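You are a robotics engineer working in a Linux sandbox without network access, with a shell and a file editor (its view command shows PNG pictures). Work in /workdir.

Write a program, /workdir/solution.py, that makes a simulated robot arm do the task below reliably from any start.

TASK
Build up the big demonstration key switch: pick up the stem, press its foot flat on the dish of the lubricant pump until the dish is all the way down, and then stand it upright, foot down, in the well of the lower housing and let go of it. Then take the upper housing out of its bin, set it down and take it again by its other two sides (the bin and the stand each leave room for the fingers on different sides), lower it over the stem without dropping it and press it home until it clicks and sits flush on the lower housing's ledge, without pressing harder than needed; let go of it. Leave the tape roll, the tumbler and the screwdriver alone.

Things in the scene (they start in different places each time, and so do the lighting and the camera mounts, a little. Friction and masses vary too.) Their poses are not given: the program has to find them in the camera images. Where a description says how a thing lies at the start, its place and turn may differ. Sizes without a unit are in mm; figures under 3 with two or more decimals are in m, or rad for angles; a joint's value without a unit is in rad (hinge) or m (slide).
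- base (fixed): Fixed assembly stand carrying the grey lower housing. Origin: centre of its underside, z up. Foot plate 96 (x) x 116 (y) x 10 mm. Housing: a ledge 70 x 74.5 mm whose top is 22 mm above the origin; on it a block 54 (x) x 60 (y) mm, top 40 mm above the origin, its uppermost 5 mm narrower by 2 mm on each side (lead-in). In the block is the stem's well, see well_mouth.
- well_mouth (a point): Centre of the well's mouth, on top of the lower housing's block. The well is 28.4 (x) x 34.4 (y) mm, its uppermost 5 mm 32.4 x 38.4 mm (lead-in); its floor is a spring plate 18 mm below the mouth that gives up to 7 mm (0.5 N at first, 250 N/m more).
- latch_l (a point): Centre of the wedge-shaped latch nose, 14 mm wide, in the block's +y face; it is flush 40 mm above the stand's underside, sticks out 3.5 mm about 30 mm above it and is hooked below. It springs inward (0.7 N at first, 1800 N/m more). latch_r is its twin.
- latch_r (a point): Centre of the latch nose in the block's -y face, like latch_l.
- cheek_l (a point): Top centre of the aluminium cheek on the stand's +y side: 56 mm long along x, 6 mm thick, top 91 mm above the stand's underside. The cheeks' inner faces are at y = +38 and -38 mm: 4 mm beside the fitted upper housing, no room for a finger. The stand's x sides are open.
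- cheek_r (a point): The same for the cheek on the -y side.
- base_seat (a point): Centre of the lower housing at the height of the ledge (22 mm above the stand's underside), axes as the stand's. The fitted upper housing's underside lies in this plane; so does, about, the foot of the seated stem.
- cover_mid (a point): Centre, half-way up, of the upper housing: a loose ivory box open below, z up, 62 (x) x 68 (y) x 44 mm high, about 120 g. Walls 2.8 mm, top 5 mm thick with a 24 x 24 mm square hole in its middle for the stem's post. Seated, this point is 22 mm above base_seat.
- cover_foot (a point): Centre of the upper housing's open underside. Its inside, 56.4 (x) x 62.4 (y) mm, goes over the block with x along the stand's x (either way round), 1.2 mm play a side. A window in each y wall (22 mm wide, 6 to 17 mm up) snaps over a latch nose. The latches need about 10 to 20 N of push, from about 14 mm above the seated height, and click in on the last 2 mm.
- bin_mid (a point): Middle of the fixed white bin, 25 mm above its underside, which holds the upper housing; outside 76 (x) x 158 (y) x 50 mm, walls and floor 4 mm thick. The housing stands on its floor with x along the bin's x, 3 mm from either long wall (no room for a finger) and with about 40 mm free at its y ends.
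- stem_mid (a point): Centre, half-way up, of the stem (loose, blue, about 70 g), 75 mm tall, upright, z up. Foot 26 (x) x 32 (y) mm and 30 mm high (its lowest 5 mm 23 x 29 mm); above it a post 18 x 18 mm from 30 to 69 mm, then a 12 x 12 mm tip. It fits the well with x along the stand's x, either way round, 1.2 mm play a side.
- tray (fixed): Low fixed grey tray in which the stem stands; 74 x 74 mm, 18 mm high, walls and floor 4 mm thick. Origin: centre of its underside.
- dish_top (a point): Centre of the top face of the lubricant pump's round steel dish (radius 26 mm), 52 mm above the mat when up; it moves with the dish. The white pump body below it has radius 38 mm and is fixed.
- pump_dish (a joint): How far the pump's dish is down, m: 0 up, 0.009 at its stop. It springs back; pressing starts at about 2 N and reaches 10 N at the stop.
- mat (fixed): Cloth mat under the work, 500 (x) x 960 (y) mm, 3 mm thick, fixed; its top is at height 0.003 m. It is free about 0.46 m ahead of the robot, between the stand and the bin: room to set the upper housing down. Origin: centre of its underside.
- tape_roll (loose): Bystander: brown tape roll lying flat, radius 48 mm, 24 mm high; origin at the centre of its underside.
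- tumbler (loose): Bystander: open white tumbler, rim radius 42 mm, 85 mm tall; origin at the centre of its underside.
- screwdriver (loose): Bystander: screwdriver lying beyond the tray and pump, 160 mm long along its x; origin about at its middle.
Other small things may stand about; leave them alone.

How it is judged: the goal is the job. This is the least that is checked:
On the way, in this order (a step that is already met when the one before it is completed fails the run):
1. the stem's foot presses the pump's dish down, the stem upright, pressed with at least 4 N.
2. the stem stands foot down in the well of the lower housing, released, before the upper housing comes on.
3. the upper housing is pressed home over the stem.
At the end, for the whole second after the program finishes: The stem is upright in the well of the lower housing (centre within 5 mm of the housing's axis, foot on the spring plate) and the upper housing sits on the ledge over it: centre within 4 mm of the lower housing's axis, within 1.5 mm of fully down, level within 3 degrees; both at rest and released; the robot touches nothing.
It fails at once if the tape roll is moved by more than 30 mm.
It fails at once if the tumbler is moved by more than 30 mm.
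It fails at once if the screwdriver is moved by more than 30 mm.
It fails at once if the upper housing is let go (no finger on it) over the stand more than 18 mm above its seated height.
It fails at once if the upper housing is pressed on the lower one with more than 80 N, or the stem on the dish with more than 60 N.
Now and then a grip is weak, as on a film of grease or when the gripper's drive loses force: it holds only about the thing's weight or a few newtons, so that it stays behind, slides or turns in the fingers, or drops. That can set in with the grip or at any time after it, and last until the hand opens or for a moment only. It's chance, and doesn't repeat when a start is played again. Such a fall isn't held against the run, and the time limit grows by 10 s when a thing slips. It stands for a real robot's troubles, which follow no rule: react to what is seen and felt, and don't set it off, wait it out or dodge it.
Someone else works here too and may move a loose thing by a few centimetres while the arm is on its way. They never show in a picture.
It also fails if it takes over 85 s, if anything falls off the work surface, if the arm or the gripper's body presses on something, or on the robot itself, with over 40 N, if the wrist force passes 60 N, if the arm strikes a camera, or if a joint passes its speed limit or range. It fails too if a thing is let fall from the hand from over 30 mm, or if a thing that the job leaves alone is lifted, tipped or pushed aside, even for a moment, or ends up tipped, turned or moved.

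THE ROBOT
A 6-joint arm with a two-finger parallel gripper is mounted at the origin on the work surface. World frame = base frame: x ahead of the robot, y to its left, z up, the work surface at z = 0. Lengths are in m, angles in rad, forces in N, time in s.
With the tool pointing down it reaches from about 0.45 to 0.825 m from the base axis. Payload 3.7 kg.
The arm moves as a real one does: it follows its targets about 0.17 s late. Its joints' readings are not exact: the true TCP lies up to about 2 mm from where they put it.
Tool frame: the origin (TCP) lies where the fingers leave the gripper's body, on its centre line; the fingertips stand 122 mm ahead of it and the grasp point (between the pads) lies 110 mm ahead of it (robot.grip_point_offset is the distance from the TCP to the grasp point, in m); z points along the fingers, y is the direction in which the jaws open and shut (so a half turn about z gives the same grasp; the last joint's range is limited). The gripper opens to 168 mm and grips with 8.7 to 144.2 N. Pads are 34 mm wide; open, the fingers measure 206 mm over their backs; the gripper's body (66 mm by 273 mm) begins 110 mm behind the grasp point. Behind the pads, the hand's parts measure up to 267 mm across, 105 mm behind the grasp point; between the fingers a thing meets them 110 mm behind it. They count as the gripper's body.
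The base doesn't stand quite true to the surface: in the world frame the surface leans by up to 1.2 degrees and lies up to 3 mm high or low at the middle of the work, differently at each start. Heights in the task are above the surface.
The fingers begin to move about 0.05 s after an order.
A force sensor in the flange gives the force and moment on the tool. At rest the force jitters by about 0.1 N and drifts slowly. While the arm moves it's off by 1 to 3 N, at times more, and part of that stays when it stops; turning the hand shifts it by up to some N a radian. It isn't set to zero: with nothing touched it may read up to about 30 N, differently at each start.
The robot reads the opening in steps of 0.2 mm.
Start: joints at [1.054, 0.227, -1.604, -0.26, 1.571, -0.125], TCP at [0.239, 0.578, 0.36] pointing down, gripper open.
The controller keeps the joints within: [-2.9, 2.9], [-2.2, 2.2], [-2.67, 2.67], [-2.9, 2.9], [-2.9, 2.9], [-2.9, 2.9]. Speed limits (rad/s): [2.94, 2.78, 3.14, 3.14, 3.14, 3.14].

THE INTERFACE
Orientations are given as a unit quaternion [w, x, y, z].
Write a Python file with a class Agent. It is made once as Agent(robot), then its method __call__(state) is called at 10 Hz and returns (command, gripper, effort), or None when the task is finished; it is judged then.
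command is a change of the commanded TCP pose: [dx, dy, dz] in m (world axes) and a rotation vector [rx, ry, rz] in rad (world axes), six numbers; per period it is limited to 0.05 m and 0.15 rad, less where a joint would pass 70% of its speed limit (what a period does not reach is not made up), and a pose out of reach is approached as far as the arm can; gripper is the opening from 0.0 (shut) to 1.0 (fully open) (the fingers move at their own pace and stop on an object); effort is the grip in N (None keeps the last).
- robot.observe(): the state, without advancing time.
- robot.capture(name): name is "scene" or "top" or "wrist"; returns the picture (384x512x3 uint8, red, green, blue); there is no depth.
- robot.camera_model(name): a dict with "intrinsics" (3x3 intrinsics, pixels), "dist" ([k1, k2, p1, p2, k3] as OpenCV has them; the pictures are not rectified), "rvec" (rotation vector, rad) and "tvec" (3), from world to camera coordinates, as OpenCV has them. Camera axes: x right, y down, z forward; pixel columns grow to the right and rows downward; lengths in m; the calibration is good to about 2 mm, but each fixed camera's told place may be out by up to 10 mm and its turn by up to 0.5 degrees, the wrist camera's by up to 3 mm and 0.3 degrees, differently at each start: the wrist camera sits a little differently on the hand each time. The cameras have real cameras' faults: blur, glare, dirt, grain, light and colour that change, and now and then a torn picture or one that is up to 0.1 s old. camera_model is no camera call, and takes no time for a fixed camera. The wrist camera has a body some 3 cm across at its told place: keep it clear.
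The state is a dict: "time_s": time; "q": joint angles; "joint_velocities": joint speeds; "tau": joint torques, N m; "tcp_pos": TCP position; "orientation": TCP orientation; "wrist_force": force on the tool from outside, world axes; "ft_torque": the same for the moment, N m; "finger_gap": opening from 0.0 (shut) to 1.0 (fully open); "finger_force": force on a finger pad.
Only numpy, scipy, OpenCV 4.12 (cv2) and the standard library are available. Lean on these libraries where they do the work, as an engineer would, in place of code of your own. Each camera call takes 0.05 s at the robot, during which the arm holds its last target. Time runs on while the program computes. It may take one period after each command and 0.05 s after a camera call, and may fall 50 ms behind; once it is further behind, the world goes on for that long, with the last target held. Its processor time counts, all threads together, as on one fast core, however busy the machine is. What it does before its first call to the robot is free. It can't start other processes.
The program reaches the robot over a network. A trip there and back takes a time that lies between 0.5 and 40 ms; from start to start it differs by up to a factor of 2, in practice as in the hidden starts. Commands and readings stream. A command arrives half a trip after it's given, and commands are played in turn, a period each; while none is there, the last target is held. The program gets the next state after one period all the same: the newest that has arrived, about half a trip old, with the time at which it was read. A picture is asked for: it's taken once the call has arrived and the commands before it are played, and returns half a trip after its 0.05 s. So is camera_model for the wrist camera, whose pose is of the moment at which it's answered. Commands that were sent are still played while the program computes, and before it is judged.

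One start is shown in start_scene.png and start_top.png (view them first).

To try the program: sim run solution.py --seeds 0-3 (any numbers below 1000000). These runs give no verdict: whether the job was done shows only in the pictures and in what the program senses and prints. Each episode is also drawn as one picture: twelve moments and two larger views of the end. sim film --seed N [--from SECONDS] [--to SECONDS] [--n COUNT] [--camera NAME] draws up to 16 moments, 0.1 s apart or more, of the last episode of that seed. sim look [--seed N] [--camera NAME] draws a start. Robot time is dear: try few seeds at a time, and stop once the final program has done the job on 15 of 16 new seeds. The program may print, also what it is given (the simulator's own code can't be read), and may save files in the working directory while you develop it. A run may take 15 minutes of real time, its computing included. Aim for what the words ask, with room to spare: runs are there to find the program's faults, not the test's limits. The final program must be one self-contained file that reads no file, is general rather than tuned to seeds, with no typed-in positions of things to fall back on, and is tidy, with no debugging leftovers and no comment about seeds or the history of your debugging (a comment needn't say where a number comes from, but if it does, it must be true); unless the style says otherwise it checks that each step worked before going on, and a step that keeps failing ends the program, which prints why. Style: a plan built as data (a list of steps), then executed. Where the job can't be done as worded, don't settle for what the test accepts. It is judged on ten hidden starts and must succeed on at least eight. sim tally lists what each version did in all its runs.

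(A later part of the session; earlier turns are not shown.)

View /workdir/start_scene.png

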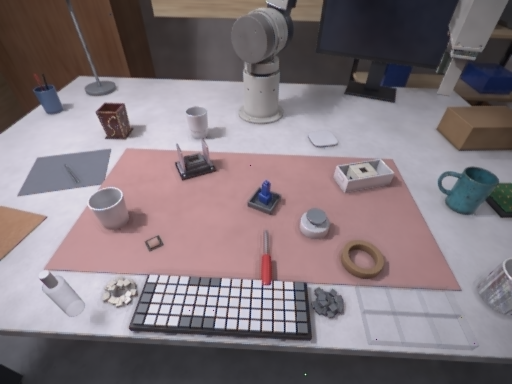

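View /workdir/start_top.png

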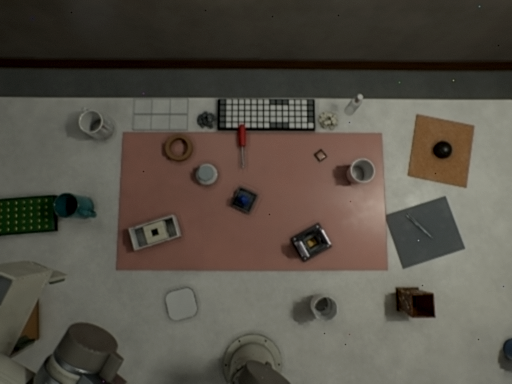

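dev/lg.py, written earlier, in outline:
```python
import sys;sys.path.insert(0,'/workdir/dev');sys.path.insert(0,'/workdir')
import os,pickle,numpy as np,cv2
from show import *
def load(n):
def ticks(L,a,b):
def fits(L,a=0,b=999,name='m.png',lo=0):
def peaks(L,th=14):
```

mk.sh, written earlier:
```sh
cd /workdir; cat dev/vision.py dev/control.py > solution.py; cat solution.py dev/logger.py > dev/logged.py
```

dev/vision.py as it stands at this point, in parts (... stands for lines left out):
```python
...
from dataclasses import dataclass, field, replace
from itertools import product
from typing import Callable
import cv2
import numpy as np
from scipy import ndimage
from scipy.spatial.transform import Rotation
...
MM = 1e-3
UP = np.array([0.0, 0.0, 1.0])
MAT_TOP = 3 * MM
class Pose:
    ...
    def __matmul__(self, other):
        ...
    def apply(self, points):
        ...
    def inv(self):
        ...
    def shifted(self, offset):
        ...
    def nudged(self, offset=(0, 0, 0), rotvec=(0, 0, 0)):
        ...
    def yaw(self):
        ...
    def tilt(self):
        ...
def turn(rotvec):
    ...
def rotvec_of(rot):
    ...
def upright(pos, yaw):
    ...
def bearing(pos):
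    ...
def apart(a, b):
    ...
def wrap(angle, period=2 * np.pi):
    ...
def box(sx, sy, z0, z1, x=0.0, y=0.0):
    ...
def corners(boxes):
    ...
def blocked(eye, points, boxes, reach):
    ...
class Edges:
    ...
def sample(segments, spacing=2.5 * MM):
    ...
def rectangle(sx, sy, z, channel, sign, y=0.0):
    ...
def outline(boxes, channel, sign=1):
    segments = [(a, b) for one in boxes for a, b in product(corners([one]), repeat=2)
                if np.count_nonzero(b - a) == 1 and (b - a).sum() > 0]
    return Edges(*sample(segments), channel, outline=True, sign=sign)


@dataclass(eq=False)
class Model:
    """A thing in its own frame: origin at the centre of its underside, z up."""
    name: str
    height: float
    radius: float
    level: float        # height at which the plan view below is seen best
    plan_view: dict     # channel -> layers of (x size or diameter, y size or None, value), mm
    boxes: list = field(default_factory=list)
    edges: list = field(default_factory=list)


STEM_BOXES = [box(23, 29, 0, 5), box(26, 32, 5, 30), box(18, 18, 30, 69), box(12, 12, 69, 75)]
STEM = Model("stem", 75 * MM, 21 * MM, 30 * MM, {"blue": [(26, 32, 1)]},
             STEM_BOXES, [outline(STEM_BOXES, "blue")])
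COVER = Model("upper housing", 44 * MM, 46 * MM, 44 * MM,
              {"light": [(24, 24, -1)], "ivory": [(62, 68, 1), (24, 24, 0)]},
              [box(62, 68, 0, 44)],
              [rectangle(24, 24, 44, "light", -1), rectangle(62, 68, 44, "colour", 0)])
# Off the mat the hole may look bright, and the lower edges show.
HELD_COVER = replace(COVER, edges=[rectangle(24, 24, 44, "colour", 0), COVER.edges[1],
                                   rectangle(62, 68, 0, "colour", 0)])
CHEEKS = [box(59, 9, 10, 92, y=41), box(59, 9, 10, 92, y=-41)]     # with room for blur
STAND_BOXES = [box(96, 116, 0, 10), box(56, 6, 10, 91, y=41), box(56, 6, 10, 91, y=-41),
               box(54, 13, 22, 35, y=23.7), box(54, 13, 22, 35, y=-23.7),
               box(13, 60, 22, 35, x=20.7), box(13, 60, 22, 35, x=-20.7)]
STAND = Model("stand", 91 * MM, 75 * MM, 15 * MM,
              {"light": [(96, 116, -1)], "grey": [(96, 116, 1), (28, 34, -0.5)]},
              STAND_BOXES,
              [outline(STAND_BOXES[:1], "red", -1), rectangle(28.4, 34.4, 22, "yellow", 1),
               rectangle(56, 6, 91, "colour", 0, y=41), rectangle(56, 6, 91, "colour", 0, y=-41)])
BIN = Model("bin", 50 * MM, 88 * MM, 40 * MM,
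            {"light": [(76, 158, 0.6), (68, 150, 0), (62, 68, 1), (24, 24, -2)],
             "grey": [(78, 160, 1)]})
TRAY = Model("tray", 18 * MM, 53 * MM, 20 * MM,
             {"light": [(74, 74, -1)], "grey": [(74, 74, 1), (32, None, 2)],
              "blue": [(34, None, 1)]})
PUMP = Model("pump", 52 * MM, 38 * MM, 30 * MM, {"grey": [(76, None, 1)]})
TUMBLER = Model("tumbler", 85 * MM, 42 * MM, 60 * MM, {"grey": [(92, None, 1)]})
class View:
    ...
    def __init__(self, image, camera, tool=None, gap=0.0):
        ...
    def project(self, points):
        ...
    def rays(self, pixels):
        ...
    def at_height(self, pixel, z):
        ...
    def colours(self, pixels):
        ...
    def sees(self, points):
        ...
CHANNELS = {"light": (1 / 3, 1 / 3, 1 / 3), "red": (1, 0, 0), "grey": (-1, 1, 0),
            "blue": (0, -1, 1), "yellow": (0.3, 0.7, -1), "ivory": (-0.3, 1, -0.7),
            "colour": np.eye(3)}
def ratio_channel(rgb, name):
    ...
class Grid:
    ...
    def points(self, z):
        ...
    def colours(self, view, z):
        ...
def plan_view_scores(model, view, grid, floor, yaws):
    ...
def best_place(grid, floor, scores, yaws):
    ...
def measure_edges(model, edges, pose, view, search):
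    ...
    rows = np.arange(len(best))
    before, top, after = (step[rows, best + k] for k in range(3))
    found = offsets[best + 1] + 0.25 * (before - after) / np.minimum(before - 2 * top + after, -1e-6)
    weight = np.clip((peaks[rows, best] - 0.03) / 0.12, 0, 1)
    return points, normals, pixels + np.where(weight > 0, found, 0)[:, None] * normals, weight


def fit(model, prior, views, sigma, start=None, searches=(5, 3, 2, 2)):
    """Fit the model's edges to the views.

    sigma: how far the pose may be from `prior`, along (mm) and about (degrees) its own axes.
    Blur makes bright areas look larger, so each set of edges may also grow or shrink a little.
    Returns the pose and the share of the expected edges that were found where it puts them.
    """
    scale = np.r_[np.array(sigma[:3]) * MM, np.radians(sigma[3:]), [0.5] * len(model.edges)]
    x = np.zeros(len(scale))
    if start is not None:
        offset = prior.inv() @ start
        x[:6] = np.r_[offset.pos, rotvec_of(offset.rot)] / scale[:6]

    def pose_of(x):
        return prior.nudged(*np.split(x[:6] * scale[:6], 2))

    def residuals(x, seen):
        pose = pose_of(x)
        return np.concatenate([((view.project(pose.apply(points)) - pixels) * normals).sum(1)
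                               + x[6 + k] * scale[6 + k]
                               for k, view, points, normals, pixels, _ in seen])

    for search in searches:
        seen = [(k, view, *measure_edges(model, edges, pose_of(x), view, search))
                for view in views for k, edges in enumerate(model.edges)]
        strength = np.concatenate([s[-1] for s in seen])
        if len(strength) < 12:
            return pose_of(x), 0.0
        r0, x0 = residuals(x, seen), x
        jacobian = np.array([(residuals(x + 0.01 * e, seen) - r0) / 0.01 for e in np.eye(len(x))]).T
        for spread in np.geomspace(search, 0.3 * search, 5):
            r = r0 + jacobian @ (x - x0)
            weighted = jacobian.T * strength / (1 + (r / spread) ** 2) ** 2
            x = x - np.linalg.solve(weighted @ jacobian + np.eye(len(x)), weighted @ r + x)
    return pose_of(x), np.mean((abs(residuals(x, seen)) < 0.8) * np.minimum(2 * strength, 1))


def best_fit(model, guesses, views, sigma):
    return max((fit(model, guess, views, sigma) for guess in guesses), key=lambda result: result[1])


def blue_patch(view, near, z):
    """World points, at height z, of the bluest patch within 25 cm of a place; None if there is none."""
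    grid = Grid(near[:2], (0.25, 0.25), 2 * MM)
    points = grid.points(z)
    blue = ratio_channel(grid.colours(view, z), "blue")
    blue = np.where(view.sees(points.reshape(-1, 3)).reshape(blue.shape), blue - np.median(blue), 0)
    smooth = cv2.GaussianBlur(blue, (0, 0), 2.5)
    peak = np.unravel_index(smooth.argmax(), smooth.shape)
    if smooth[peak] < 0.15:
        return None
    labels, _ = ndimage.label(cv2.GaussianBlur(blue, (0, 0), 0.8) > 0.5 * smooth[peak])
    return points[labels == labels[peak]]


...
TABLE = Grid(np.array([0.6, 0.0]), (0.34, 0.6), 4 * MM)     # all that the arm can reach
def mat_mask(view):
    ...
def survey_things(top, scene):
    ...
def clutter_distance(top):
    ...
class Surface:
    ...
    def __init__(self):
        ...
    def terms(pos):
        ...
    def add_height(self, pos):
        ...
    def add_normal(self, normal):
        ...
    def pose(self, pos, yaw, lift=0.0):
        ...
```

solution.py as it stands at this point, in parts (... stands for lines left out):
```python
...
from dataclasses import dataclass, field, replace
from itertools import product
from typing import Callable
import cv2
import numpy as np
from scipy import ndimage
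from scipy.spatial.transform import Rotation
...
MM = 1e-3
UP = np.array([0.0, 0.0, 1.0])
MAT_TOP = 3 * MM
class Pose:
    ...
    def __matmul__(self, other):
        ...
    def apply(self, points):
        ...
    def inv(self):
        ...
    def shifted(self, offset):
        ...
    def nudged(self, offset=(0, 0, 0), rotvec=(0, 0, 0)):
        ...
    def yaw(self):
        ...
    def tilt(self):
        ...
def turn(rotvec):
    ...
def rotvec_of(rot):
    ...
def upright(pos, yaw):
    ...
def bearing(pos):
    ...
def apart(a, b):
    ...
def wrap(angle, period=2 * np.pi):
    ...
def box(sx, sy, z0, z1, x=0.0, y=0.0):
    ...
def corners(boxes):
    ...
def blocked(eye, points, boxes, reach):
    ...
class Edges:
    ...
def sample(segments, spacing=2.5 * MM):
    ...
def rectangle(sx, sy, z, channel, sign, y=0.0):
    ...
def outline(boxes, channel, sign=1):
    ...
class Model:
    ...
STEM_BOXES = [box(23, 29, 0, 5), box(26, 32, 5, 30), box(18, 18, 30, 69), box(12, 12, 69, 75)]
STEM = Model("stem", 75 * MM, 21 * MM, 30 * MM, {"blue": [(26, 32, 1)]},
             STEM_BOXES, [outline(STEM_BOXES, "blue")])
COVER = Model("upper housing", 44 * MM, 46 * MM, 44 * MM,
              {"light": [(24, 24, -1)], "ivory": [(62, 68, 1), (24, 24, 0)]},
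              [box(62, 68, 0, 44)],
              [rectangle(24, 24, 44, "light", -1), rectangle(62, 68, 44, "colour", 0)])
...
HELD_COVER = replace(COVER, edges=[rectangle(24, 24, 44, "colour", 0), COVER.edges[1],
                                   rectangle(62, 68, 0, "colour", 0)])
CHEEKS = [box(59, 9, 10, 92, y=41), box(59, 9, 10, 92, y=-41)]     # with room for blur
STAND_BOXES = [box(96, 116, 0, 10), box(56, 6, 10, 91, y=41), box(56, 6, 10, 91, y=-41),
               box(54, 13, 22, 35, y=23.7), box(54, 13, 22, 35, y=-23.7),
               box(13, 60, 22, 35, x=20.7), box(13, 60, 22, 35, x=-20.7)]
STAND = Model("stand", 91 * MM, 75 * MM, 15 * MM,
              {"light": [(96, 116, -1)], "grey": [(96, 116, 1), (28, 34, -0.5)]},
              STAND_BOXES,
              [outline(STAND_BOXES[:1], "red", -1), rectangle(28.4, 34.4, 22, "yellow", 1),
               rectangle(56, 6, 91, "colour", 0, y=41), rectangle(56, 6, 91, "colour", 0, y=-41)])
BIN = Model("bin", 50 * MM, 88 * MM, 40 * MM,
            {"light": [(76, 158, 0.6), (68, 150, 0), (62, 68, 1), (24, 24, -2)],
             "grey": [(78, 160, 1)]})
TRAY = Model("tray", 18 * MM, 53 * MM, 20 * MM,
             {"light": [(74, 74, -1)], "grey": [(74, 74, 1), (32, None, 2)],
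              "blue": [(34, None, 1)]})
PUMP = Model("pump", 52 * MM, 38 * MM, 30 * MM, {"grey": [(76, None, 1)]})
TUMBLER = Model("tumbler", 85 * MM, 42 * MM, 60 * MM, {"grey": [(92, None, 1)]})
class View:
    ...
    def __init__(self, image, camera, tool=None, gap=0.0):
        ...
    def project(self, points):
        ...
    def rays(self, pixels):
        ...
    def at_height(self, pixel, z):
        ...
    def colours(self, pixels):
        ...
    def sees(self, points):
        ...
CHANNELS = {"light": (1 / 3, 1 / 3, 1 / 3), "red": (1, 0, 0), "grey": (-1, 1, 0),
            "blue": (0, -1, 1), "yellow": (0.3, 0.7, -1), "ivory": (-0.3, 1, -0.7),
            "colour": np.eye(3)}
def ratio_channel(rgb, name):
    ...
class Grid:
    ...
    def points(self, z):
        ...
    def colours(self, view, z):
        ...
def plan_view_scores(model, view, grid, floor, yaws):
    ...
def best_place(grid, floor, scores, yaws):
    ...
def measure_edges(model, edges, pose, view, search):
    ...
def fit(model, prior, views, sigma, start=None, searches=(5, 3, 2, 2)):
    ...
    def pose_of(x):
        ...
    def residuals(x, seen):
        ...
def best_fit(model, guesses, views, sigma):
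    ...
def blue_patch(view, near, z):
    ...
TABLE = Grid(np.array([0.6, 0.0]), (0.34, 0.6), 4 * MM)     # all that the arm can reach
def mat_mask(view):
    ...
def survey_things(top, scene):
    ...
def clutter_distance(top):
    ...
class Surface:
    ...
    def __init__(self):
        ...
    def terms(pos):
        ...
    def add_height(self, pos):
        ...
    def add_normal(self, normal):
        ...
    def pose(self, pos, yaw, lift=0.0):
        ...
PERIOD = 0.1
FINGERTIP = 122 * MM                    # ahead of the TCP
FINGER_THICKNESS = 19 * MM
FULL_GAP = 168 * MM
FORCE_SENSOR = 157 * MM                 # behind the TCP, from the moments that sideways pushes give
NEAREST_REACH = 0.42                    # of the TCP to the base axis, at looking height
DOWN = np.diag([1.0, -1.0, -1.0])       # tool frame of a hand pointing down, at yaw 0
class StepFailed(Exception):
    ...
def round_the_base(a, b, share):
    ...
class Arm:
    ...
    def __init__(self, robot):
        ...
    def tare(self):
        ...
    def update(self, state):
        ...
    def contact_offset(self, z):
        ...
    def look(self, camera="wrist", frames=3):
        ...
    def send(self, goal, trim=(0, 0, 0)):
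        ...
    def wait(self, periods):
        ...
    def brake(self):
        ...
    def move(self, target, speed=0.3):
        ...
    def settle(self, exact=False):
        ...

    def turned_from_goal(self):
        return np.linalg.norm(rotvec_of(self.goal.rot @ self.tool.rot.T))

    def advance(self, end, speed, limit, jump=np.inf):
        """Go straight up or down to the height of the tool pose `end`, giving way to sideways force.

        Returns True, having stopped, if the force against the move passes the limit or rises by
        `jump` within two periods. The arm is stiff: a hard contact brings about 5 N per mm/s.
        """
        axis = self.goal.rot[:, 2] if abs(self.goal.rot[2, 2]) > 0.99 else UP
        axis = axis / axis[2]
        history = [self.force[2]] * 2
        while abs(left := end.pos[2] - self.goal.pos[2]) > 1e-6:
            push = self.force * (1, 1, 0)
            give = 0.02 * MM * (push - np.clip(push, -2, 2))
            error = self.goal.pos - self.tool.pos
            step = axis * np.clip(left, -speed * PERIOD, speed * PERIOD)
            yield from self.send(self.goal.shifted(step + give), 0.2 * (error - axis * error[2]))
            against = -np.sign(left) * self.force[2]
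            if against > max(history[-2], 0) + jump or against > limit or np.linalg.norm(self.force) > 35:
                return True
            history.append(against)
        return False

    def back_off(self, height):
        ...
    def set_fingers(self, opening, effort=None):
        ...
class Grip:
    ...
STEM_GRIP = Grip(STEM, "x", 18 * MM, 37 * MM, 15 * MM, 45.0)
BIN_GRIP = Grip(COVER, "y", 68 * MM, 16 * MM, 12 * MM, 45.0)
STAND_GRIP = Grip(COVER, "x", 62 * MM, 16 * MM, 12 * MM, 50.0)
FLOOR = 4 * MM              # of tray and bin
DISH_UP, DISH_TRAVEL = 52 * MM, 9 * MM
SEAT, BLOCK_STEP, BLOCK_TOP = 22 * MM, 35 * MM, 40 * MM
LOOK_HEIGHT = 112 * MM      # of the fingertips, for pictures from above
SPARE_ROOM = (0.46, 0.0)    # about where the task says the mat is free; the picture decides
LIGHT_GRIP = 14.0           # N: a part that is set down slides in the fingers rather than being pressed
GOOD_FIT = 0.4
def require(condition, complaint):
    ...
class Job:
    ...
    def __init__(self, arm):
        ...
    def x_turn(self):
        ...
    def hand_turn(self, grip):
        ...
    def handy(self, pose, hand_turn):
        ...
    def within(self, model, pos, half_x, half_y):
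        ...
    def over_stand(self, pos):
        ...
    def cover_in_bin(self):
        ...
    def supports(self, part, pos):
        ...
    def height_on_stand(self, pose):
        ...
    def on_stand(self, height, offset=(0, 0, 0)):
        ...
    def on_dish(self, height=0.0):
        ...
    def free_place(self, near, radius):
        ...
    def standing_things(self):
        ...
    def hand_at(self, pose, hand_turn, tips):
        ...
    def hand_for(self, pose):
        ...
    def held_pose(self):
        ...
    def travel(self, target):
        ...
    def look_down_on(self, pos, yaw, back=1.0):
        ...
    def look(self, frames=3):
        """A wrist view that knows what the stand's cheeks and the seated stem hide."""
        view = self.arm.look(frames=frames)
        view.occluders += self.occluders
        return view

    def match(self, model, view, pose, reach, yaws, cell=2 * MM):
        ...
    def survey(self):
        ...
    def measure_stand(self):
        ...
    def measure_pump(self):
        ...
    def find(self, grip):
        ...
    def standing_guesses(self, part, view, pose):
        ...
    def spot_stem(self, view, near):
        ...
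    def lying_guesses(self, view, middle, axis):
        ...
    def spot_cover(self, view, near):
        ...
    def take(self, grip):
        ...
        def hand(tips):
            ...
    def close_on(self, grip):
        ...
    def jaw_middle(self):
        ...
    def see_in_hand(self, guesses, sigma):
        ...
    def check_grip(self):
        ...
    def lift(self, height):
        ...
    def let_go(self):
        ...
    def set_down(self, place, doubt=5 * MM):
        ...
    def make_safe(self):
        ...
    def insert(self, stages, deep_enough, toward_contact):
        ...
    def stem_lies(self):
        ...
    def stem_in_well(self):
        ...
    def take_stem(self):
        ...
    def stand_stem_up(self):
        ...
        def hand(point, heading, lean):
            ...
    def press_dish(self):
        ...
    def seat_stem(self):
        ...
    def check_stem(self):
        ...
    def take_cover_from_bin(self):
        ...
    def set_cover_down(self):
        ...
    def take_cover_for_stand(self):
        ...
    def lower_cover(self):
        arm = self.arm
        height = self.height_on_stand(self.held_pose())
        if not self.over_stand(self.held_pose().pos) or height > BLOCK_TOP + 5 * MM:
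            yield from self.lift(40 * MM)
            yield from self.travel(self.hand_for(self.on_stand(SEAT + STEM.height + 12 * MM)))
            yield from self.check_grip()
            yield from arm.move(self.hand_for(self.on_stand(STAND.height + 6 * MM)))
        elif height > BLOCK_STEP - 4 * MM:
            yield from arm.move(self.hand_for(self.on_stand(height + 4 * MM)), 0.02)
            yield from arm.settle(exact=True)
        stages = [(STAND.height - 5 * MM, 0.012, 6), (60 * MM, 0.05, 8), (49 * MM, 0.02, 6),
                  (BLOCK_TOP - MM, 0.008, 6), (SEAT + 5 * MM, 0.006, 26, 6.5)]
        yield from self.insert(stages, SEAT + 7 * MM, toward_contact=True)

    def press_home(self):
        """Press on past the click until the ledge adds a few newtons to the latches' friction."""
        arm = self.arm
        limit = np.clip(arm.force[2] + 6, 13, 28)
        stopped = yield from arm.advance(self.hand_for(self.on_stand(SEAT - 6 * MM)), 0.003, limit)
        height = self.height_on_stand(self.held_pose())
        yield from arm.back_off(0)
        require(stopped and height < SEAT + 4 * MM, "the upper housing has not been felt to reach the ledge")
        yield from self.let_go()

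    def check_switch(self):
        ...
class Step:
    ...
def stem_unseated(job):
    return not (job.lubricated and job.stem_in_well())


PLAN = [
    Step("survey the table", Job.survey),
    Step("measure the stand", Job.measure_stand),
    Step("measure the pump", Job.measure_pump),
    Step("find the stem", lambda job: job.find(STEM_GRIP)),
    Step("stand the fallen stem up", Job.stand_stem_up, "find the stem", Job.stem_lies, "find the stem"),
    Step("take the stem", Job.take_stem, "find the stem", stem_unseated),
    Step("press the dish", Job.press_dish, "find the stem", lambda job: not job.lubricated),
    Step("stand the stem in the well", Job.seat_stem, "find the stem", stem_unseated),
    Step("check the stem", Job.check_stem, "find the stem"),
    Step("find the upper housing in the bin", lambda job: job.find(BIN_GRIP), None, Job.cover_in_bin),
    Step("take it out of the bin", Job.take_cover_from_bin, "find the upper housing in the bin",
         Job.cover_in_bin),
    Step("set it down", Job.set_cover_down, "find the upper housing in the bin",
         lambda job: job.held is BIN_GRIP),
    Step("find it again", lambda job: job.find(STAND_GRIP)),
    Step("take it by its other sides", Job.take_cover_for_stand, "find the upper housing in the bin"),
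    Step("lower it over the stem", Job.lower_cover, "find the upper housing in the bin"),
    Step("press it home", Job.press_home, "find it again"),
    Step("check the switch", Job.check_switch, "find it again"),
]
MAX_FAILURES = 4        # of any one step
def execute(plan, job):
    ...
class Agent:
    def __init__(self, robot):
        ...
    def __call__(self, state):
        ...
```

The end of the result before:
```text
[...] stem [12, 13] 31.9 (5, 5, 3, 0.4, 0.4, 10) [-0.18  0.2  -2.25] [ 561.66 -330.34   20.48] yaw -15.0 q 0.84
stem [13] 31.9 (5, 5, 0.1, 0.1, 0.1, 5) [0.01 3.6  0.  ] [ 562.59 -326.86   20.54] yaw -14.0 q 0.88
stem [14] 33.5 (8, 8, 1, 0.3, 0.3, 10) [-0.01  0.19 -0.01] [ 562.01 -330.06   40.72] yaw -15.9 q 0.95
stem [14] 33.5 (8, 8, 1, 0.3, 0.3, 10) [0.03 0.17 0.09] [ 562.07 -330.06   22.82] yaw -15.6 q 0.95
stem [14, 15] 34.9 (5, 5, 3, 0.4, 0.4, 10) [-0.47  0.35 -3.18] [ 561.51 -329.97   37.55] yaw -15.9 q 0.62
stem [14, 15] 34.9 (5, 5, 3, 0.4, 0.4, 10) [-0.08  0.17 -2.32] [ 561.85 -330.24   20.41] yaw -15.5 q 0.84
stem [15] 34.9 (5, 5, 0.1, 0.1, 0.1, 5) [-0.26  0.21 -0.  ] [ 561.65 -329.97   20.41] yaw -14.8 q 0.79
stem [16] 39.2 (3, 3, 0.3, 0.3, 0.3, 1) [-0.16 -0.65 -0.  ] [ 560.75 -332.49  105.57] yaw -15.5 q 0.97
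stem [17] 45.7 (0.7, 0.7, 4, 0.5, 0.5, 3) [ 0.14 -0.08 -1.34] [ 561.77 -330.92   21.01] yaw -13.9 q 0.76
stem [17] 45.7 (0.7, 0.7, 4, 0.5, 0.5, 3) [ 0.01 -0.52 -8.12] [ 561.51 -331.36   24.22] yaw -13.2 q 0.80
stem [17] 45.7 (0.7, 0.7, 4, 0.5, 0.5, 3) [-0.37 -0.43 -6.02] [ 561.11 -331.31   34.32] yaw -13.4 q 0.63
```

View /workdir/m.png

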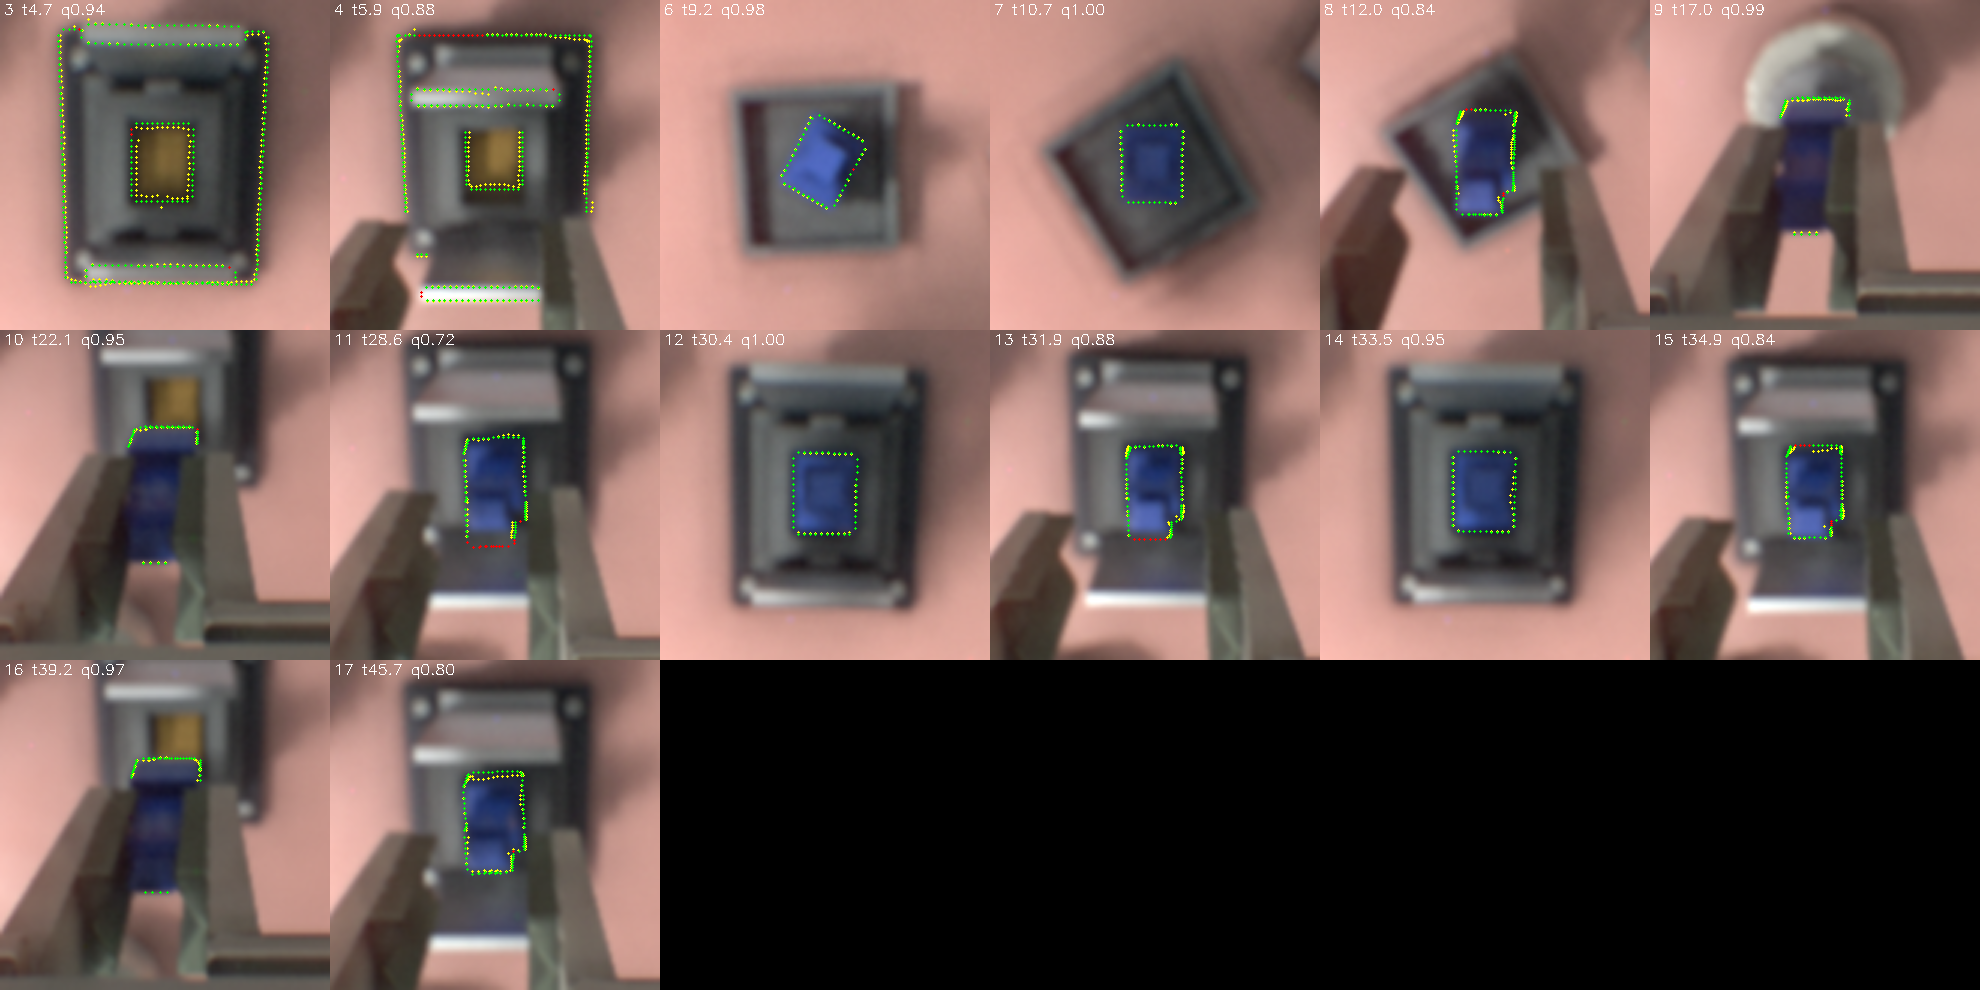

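```bash
cd /workdir; cat > dev/ed.py <<'E'
def sub(s,a,b):
    assert s.count(a)>=1,a
    return s.replace(a,b)
def between(s,a,b,new):
    i=s.index(a);j=s.index(b,i);return s[:i]+new+s[j:]
E
python3 - <<'E'
import sys;sys.path.insert(0,'dev')
from ed import *
s=open('dev/vision.py').read()
s=between(s,"CHEEKS =","STAND = Model",'''STAND_BOXES = [box(96, 116, 0, 10), box(56, 6, 10, 91, y=41), box(56, 6, 10, 91, y=-41),
               box(54, 13, 22, 35, y=23.7), box(54, 13, 22, 35, y=-23.7),
               box(13, 60, 22, 35, x=20.7), box(13, 60, 22, 35, x=-20.7)]
# What of the stand hides a part on it, with room for blur: the cheeks and the well's y walls.
STAND_SCREENS = [box(59, 9, 10, 92, y=41), box(59, 9, 10, 92, y=-41),
                 box(50, 9, 22, 41, y=23.5), box(50, 9, 22, 41, y=-23.5)]
''')
s=between(s,"def best_fit(","def blue_patch",'''def best_fit(model, guesses, views, sigma):
    """The best of the fits from several guesses. The first is kept unless another is clearly better."""
    results = [fit(model, guess, views, sigma) for guess in guesses]
    best = max(results, key=lambda result: result[1])
    return best if best[1] > results[0][1] + 0.04 else results[0]


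''')
s=sub(s,"def fit(model, prior, views, sigma, start=None, searches=(5, 3, 2, 2)):","def fit(model, prior, views, sigma):")
s=between(s,"    if start is not None:","\n    def pose_of","")
s=sub(s,"for search in searches:","for search in (5, 3, 2, 2):     # pixels")
open('dev/vision.py','w').write(s)
s=open('dev/control.py').read()
s=sub(s,"CHEEKS","STAND_SCREENS")
s=sub(s,"what the stand's cheeks and the seated stem hide","what the stand and the seated stem hide")
s=sub(s,'''passes the limit or rises by
        `jump` within two periods. The arm is stiff: a hard contact brings about 5 N per mm/s.''','''passes the limit or rises by
        `jump` above its recent level. The arm is stiff: a hard contact brings up to 6 N per mm/s.''')
s=sub(s,"history = [self.force[2]] * 2","history = [self.force[2]]")
s=sub(s,"            if against > max(history[-2], 0) + jump or against > limit or np.linalg.norm(self.force) > 35:","            recent = max(np.median(history[-5:]), 4.0)\n            if against > min(limit, recent + jump) or np.linalg.norm(self.force) > 35:")
s=sub(s,"(SEAT + 5 * MM, 0.006, 26, 6.5)]","(SEAT + 4 * MM, 0.006, 26, 6.5)]")
s=sub(s,"np.clip(arm.force[2] + 6, 13, 28)","np.clip(arm.force[2] + 5, 13, 28)")
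s=sub(s,"0.003, limit)","0.002, limit, jump=5)")
open('dev/control.py','w').write(s)
E
cat >> dev/logger.py <<'E'
_lg=Job.let_go
def _g(self):
    if self.over_stand(self.held_pose().pos): print('  released at %.1f'%(self.height_on_stand(self.held_pose())*1e3),np.round((self.at[STAND].inv()@self.held_pose()).pos[:2]*1e3,1))
    yield from _lg(self)
Job.let_go=_g
E
cat > dev/inject.py <<'E'
_B2=Agent
class Agent(_B2):
    done=0
    def __call__(s,st):
        out=super().__call__(st)
        if out is not None and _T and _T[-1].startswith(WHEN[:9]) and s.done<3 and st['time_s']>float(_T[-1].split()[-1])+DELAY:
            s.done+=1;out=(out[0],st['finger_gap']+.03,out[2])
            if s.done==1: print('INJECT',st['time_s'])
        return out
E
cat >> dev/mk.sh <<'E'
inj(){ (cat dev/logged.py; echo "WHEN='$2';DELAY=$3"; cat dev/inject.py) > dev/$1.py; }
inj drop_stem 'press the dish' 0.45
inj drop_cover 'set it down' 0.5
inj drop_cover2 'lower it over' 1.6
E
sh dev/mk.sh; sim run dev/drop_stem.py --seeds 9-10
```

```text
seed 9: ran (56.51 s, 1.68 s of it while the program computed)
  peaks (forces smoothed over 0.04 s; joint_speed as a share of its limit): {'wrist_N': 50.84, 'joint_speed': 0.4}
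  printed:
    LOG /workdir/data/run_14988234419.pkl
    INJECT 16.5333
    16.7 s, press the dish: the part has slipped from the fingers
    29.7 s, stand the fallen stem up: the fingers have not closed on the stem
    38.5 s, stand the fallen stem up: the fingers have not closed on the stem
    46.9 s, stand the fallen stem up: the fingers have not closed on the stem
    54.9 s, stand the fallen stem up: the fingers have not closed on the stem
    Giving up: 'stand the fallen stem up' has failed 4 times
seed 10: ran (38.75 s, 1.77 s of it while the program computed)
  peaks (forces smoothed over 0.04 s; joint_speed as a share of its limit): {'wrist_N': 47.35, 'joint_speed': 0.55}
  printed:
    LOG /workdir/data/run_14988162526.pkl
    INJECT 14.4
    14.6 s, press the dish: the part has slipped from the fingers
    20.6 s, stand the fallen stem up: the arm does not reach its goal
    23.0 s, find the stem: the arm does not reach its goal
    26.3 s, stand the fallen stem up: the arm does not reach its goal
    28.5 s, find the stem: the arm does not reach its goal
    31.7 s, stand the fallen stem up: the arm does not reach its goal
    33.9 s, find the stem: the arm does not reach its goal
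    37.1 s, stand the fallen stem up: the arm does not reach its goal
    Giving up: 'stand the fallen stem up' has failed 4 times
seed 9 drawn, picture: /workdir/pics/film_44_9.png
seed 10 drawn, picture: /workdir/pics/film_44_10.png
2 run
```

```bash
cd /workdir; python3 -c "
import sys;sys.path.insert(0,'dev')
from lg import *
L=load('234419');peaks(L);fl(L,17,24);ticks(L,26.5,30);fits(L,17,40)
L=load('162526');peaks(L);fl(L,15,18)
for t in L['ticks']:
  if 16<t[0]['time_s']<21: print('%.1f'%t[0]['time_s'],t[0]['q'],t[1]*1e3,t[0]['tcp_pos']*1e3,t[0]['wrist_force'])
"; sim film --seed 9 --from 16 --to 31 --n 12
```

View /workdir/m.png

View /workdir/pics/film_44_10.png

```text
{'stand the fallen stem up': (29, 54.1)}
stem [9] 17.2 (1.5, 1.5, 3, 3, 3, 1) [0. 0. 0.] [656.89 105.57  67.14] yaw -0.1 q 0.00
stem [9] 17.2 (1.5, 1.5, 3, 3, 3, 1) [0. 0. 0.] [656.95 105.64  81.14] yaw -0.1 q 0.00
stem [9] 17.2 (1.5, 1.5, 3, 3, 3, 1) [0. 0. 0.] [656.92 105.61  74.14] yaw -0.1 q 0.00
stem [9] 17.2 (1.5, 1.5, 3, 3, 3, 1) [0. 0. 0.] [656.87 105.54  60.14] yaw -0.1 q 0.00
stem [9] 17.2 (1.5, 1.5, 3, 3, 3, 1) [0. 0. 0.] [656.84 105.51  53.14] yaw -0.1 q 0.00
stem [9] 17.2 (1.5, 1.5, 3, 3, 3, 1) [0. 0. 0.] [656.81 105.47  45.14] yaw -0.1 q 0.00
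stem [9] 17.2 (1.5, 1.5, 3, 3, 3, 1) [0. 0. 0.] [656.77 105.42  35.14] yaw -0.1 q 0.00
26.52 [632.45 -18.92 203.57] [ 5.29 13.79 21.81] [0.81 2.04 2.19] [-6.85  9.82  9.95] gap 48.1 ff 0.0
26.62 [629.72 -26.36 190.34] [ 7.11 20.   30.58] [0.6  2.7  1.11] [-4.71  7.15 10.51] gap 48.1 ff 0.0
26.73 [627.02 -33.69 176.54] [ 7.97 22.54 36.11] [-0.2   1.37 -0.2 ] [-20.76  11.28   9.75] gap 48.1 ff 0.0
26.82 [624.71 -39.96 164.04] [ 7.89 21.94 37.36] [0.44 0.87 0.6 ] [-39.53  15.83   9.42] gap 48.1 ff 0.0
26.93 [623.1  -44.32 154.95] [ 6.72 18.58 33.23] [1.02 1.25 1.58] [-59.28  21.31   8.59] gap 48.1 ff 0.0
27.02 [622.5  -45.95 151.45] [ 4.46 12.74 23.1 ] [ 0.35  0.81 -0.42] [-78.74  26.7    7.78] gap 48.1 ff 0.0
27.12 [622.5  -45.95 151.45] [ 1.87  6.46 10.96] [ 0.28 -0.51 -1.49] [-96.77  31.96   6.69] gap 48.1 ff 0.0
27.23 [622.5  -45.95 151.45] [-0.05  2.29  2.46] [-0.35  1.33 -0.83] [-109.15   37.36    6.33] gap 48.1 ff 0.0
27.32 [622.5  -45.95 151.45] [-0.54  0.76 -0.55] [-0.46  0.52 -0.46] [-109.25   38.65    6.08] gap 48.1 ff 0.0
27.43 [622.5  -45.95 151.45] [0.12 0.98 0.31] [1.17 0.84 0.1 ] [-100.81   32.93    4.83] gap 48.1 ff 0.0
27.52 [622.5  -45.95 149.95] [0.32 1.28 2.11] [0. 0. 0.] [-99.81  35.45   5.66] gap 48.1 ff 0.0
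27.62 [622.5  -45.95 148.45] [0.24 1.17 3.59] [-0.1   0.17 -0.16] [-100.7    36.75    6.16] gap 48.1 ff 0.0
27.73 [622.5  -45.95 146.95] [0.38 0.66 5.23] [-0.48  0.41  0.05] [-100.6    35.62    4.93] gap 48.1 ff 0.0
27.82 [622.5  -45.95 145.45] [0.34 0.13 5.6 ] [-0.46 -0.15 -0.02] [-101.5    35.14    5.19] gap 48.1 ff 0.0
27.93 [622.5  -45.95 143.95] [ 0.   -0.19  4.9 ] [-0.95 -0.58 -0.34] [-102.33   35.89    5.61] gap 48.1 ff 0.0
28.02 [622.5  -45.95 142.45] [-0.24 -0.35  4.39] [-0.95 -0.14 -0.4 ] [-102.46   36.31    5.8 ] gap 48.1 ff 0.0
28.12 [622.5  -45.95 140.95] [-0.29 -0.4   4.33] [-0.87 -0.39 -0.38] [-101.89   35.36    5.83] gap 48.1 ff 0.0
28.23 [622.5  -45.95 139.45] [-0.25 -0.41  4.4 ] [-0.88 -0.15  0.11] [-101.26   34.99    5.06] gap 48.1 ff 0.0
28.32 [622.5  -45.95 137.95] [-0.22 -0.42  4.41] [-0.46  0.1  -0.04] [-101.05   34.57    5.76] gap 48.1 ff 0.0
28.43 [622.5  -45.95 136.45] [-0.2  -0.43  4.38] [-0.64 -0.    0.59] [-101.53   34.02    4.93] gap 48.1 ff 0.0
28.52 [622.5  -45.95 134.95] [-0.19 -0.43  4.34] [-0.33 -0.06  0.06] [-101.7    35.35    5.47] gap 48.1 ff 0.0
28.62 [622.5  -45.95 133.45] [-0.12 -0.41  4.4 ] [-0.89 -0.65  3.25] [-79.84  43.89   9.41] gap 48.1 ff 1.9
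28.73 [622.5  -45.95 138.54] [ 0.2  -0.39 -1.5 ] [-13.85  -3.43  23.53] [ 48.93 372.73 134.54] gap 48.1 ff 12.7
28.82 [622.5  -45.95 138.54] [ 0.48 -0.38 -2.  ] [-29.25  -5.97  44.8 ] [191.21 761.79 286.01] gap 48.2 ff 24.2
28.93 [622.5  -45.95 138.54] [ 0.39 -0.37 -1.62] [-18.22  -5.99  25.73] [ 20.33 468.02 170.39] gap 48.2 ff 14.3
29.02 [622.5  -45.95 138.54] [ 0.15 -0.34 -0.61] [-2.76 -1.01  2.9 ] [-96.83  85.63  24.67] gap 48.1 ff 1.6
29.12 [622.5  -45.95 138.54] [ 0.01 -0.24 -0.39] [-0.15 -0.65  0.62] [-102.83   32.22    3.14] gap 48.1 ff 0.4
29.23 [622.5  -45.95 138.54] [-0.11  0.01 -0.5 ] [0. 0. 0.] [-102.83   30.13    3.38] gap 48.1 ff 0.6
29.32 [622.5  -45.95 138.54] [-0.17  0.16 -0.43] [-1.05  0.64 -0.34] [-86.    55.2   12.99] gap 46.9 ff 0.6
29.43 [622.5  -45.95 138.54] [-0.12  0.34 -0.19] [-2.77  1.57  3.51] [-31.35  97.28  30.35] gap 34.7 ff 2.4
29.52 [622.5  -45.95 138.54] [-0.06  0.37  0.03] [-0.95  0.56  0.13] [-85.97  44.     9.24] gap 19.7 ff 0.5
29.62 [622.5  -45.95 138.54] [-0.15  0.25 -0.09] [-0.33  0.08 -0.67] [-102.05   35.87    4.25] gap 4.8 ff 0.0
29.73 [622.5  -45.95 138.54] [-0.15  0.25 -0.09] [-0.28 -0.02 -0.75] [-101.43   35.08    4.32] gap 0.6 ff 0.0
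29.82 [622.5  -45.95 138.54] [-0.15  0.24 -0.09] [-0.21 -0.02 -0.86] [-102.     35.05    4.03] gap 0.4 ff 0.0
29.93 [622.5  -45.95 138.54] [-0.16  0.25 -0.09] [-0.3   0.01 -0.87] [-100.84   35.35    4.76] gap 0.4 ff 0.0
{'stand the fallen stem up': (49, 36.9), 'find the stem': (38, 32.1)}
stem [9] 16.6 (8, 8, 1, 0.3, 0.3, 10) [-0.22 -1.66  0.11] [684.38  98.64   3.59] yaw -10.5 q 0.35
stem [9] 16.6 (4, 4, 5, 6, 6, 3) [-0.93  1.21  0.26] [677.41  80.42  17.44] yaw -18.5 q 0.84
stem [9] 16.6 (4, 4, 5, 6, 6, 3) [-0.77 -0.18 -0.81] [677.23  81.2   17.  ] yaw 65.9 q 0.79
stem [9] 16.6 (4, 4, 5, 6, 6, 3) [0.55 0.61 0.02] [677.41  80.3   20.12] yaw 150.8 q 0.82
stem [9] 16.6 (4, 4, 5, 6, 6, 3) [-1.98 -0.89 -1.66] [678.19  80.47  18.17] yaw 152.3 q 0.80
stem [9] 16.6 (4, 4, 5, 6, 6, 3) [-2.01  4.93 -5.22] [715.43 138.27  18.52] yaw -112.1 q 0.31
stem [9] 16.6 (4, 4, 5, 6, 6, 3) [ 0.17 -7.82 -6.29] [702.38 144.99  14.49] yaw -115.3 q 0.27
stem [9] 16.6 (4, 4, 5, 6, 6, 3) [ 3.4   2.43 -6.73] [714.33 140.74  21.94] yaw -26.8 q 0.41
stem [9] 16.6 (4, 4, 5, 6, 6, 3) [ 4.49  0.69 -8.28] [713.78 141.47  17.72] yaw -26.6 q 0.45
16.1 [-0.03  0.56 -1.54 -0.54  1.57 -2.24] [690.69  59.23 234.  ] [690.44  58.97 234.22] [ 5.82 21.12 14.38]
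16.2 [-0.03  0.56 -1.54 -0.54  1.57 -2.24] [690.69  59.23 234.  ] [690.58  58.97 234.43] [ 5.46 20.73 13.78]
16.3 [-0.03  0.56 -1.54 -0.54  1.57 -2.24] [689.23  54.58 234.  ] [690.63  59.14 234.53] [ 5.54 21.13 13.6 ]
16.9 [-0.03  0.56 -1.54 -0.54  1.57 -2.24] [685.32  42.69 234.  ] [690.71  59.27 234.69] [ 5.55 20.92 13.85]
17.0 [-0.03  0.56 -1.54 -0.54  1.57 -2.23] [679.64  26.67 234.  ] [690.42  58.48 234.38] [ 6.11 22.54 13.64]
17.1 [-0.04  0.56 -1.56 -0.54  1.57 -2.19] [673.03   9.53 234.  ] [688.19  52.87 233.41] [ 5.77 23.47 13.25]
17.2 [-0.05  0.55 -1.57 -0.55  1.57 -2.12] [666.59  -5.89 234.  ] [684.28  41.34 233.26] [ 5.44 25.07 14.69]
17.3 [-0.08  0.53 -1.6  -0.56  1.57 -2.02] [661.66 -16.97 234.  ] [678.99  25.86 233.65] [ 2.67 22.96 13.24]
17.4 [-0.1   0.51 -1.63 -0.57  1.57 -1.92] [659.7  -21.23 234.  ] [672.9    9.37 234.07] [ 5.74 21.8  16.59]
17.5 [-0.13  0.5  -1.65 -0.58  1.57 -1.83] [659.7  -21.23 234.  ] [667.07  -5.28 234.44] [ 5.68 23.18 13.66]
17.6 [-0.14  0.49 -1.67 -0.58  1.57 -1.77] [659.7  -21.23 234.  ] [662.83 -15.46 234.78] [ 3.   20.82 12.46]
17.7 [-0.15  0.48 -1.67 -0.58  1.57 -1.74] [659.7  -21.23 234.  ] [660.83 -20.04 234.9 ] [ 3.38 21.43 13.91]
17.8 [-0.15  0.48 -1.68 -0.59  1.57 -1.73] [659.7  -21.23 234.  ] [660.21 -20.74 234.55] [ 4.78 22.77 13.92]
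17.9 [-0.15  0.48 -1.68 -0.59  1.57 -1.72] [659.7  -21.23 234.  ] [659.92 -20.69 234.14] [ 4.88 22.45 13.46]
18.0 [-0.15  0.48 -1.68 -0.59  1.57 -1.72] [663.03 -13.34 233.58] [659.81 -20.68 234.09] [ 4.57 22.67 13.73]
18.6 [-0.15  0.48 -1.68 -0.59  1.57 -1.72] [671.2    7.36 232.49] [659.72 -21.26 234.52] [ 4.51 22.77 13.75]
18.7 [-0.15  0.48 -1.68 -0.59  1.57 -1.7 ] [681.3   36.46 231.01] [660.6 -19.6 234.9] [ 3.41 20.98 13.52]
18.8 [-0.13  0.49 -1.66 -0.58  1.57 -1.65] [690.84  69.16 229.39] [665.31 -10.05 235.53] [ 3.63 20.9  12.5 ]
18.9 [-0.1   0.51 -1.63 -0.57  1.57 -1.54] [698.2  100.01 227.91] [673.32   9.97 234.76] [ 4.24 21.17 13.59]
19.0 [-0.06  0.54 -1.59 -0.56  1.57 -1.41] [702.7  123.05 226.82] [682.72  38.08 232.89] [ 5.21 22.64 12.83]
19.1 [-0.01  0.57 -1.54 -0.55  1.57 -1.26] [704.25 132.09 226.4 ] [691.41  69.54 230.65] [ 3.02 24.48 12.27]
19.2 [ 0.03  0.6  -1.5  -0.53  1.57 -1.13] [704.25 132.09 224.97] [697.88  98.84 228.51] [ 4.36 24.79 12.8 ]
19.3 [ 0.06  0.62 -1.47 -0.53  1.57 -1.04] [705.14 133.66 222.73] [701.5  119.97 226.73] [ 4.56 26.52 13.81]
19.4 [ 0.07  0.63 -1.46 -0.52  1.57 -1.  ] [707.52 137.88 216.57] [703.02 129.78 225.67] [ 4.5  25.49 14.34]
19.5 [ 0.08  0.64 -1.45 -0.51  1.57 -0.98] [710.96 143.95 207.27] [703.98 131.72 224.95] [ 4.   23.8  14.39]
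19.6 [ 0.08  0.65 -1.43 -0.49  1.55 -0.97] [715.01 151.09 195.68] [706.07 132.5  223.18] [ 3.63 22.92 14.75]
19.7 [ 0.1   0.67 -1.39 -0.45  1.51 -0.95] [719.2  158.49 182.83] [709.   136.46 217.46] [ 4.85 24.68 15.68]
19.8 [ 0.12  0.71 -1.32 -0.39  1.46 -0.93] [723.09 165.36 169.99] [712.43 142.7  208.04] [ 3.88 24.09 17.05]
19.9 [ 0.14  0.76 -1.25 -0.31  1.41 -0.9 ] [726.29 171.02 158.7 ] [716.39 150.08 196.37] [ 5.14 22.9  14.24]
20.0 [ 0.17  0.82 -1.16 -0.23  1.35 -0.87] [728.45 174.83 150.67] [720.39 157.68 183.47] [ 3.16 20.65 14.36]
20.1 [ 0.19  0.88 -1.07 -0.14  1.31 -0.84] [729.25 176.24 147.62] [724.02 164.69 170.61] [ 4.38 25.21 16.04]
20.2 [ 0.2   0.93 -0.98 -0.06  1.27 -0.81] [729.25 176.24 147.62] [727.38 170.57 160.26] [ 1.22 27.94 46.58]
20.3 [ 0.21  0.97 -0.92 -0.01  1.24 -0.79] [729.25 176.24 147.62] [731.52 174.73 156.82] [ 5.26 29.72 53.84]
20.4 [ 0.22  0.99 -0.89  0.01  1.23 -0.78] [729.25 176.24 147.62] [733.03 176.39 155.2 ] [ 7.25 30.64 59.37]
20.5 [ 0.22  0.99 -0.88  0.02  1.22 -0.78] [729.25 176.24 147.62] [733.22 176.72 155.25] [ 8.53 31.12 53.77]
20.6 [ 0.22  0.99 -0.88  0.02  1.22 -0.78] [733.2  176.69 155.42] [733.2  176.69 155.42] [10.13 31.49 49.52]
20.7 [ 0.22  0.99 -0.87  0.02  1.22 -0.78] [733.2  176.69 155.42] [733.21 176.68 155.43] [10.43 32.07 49.1 ]
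20.8 [ 0.22  0.99 -0.87  0.02  1.22 -0.78] [733.2  176.69 155.42] [733.21 176.68 155.42] [10.23 32.24 48.89]
20.9 [ 0.22  0.99 -0.87  0.02  1.22 -0.78] [733.2  176.69 161.45] [733.21 176.67 155.43] [10.36 32.26 48.85]
picture: /workdir/pics/part_0_9.png
```

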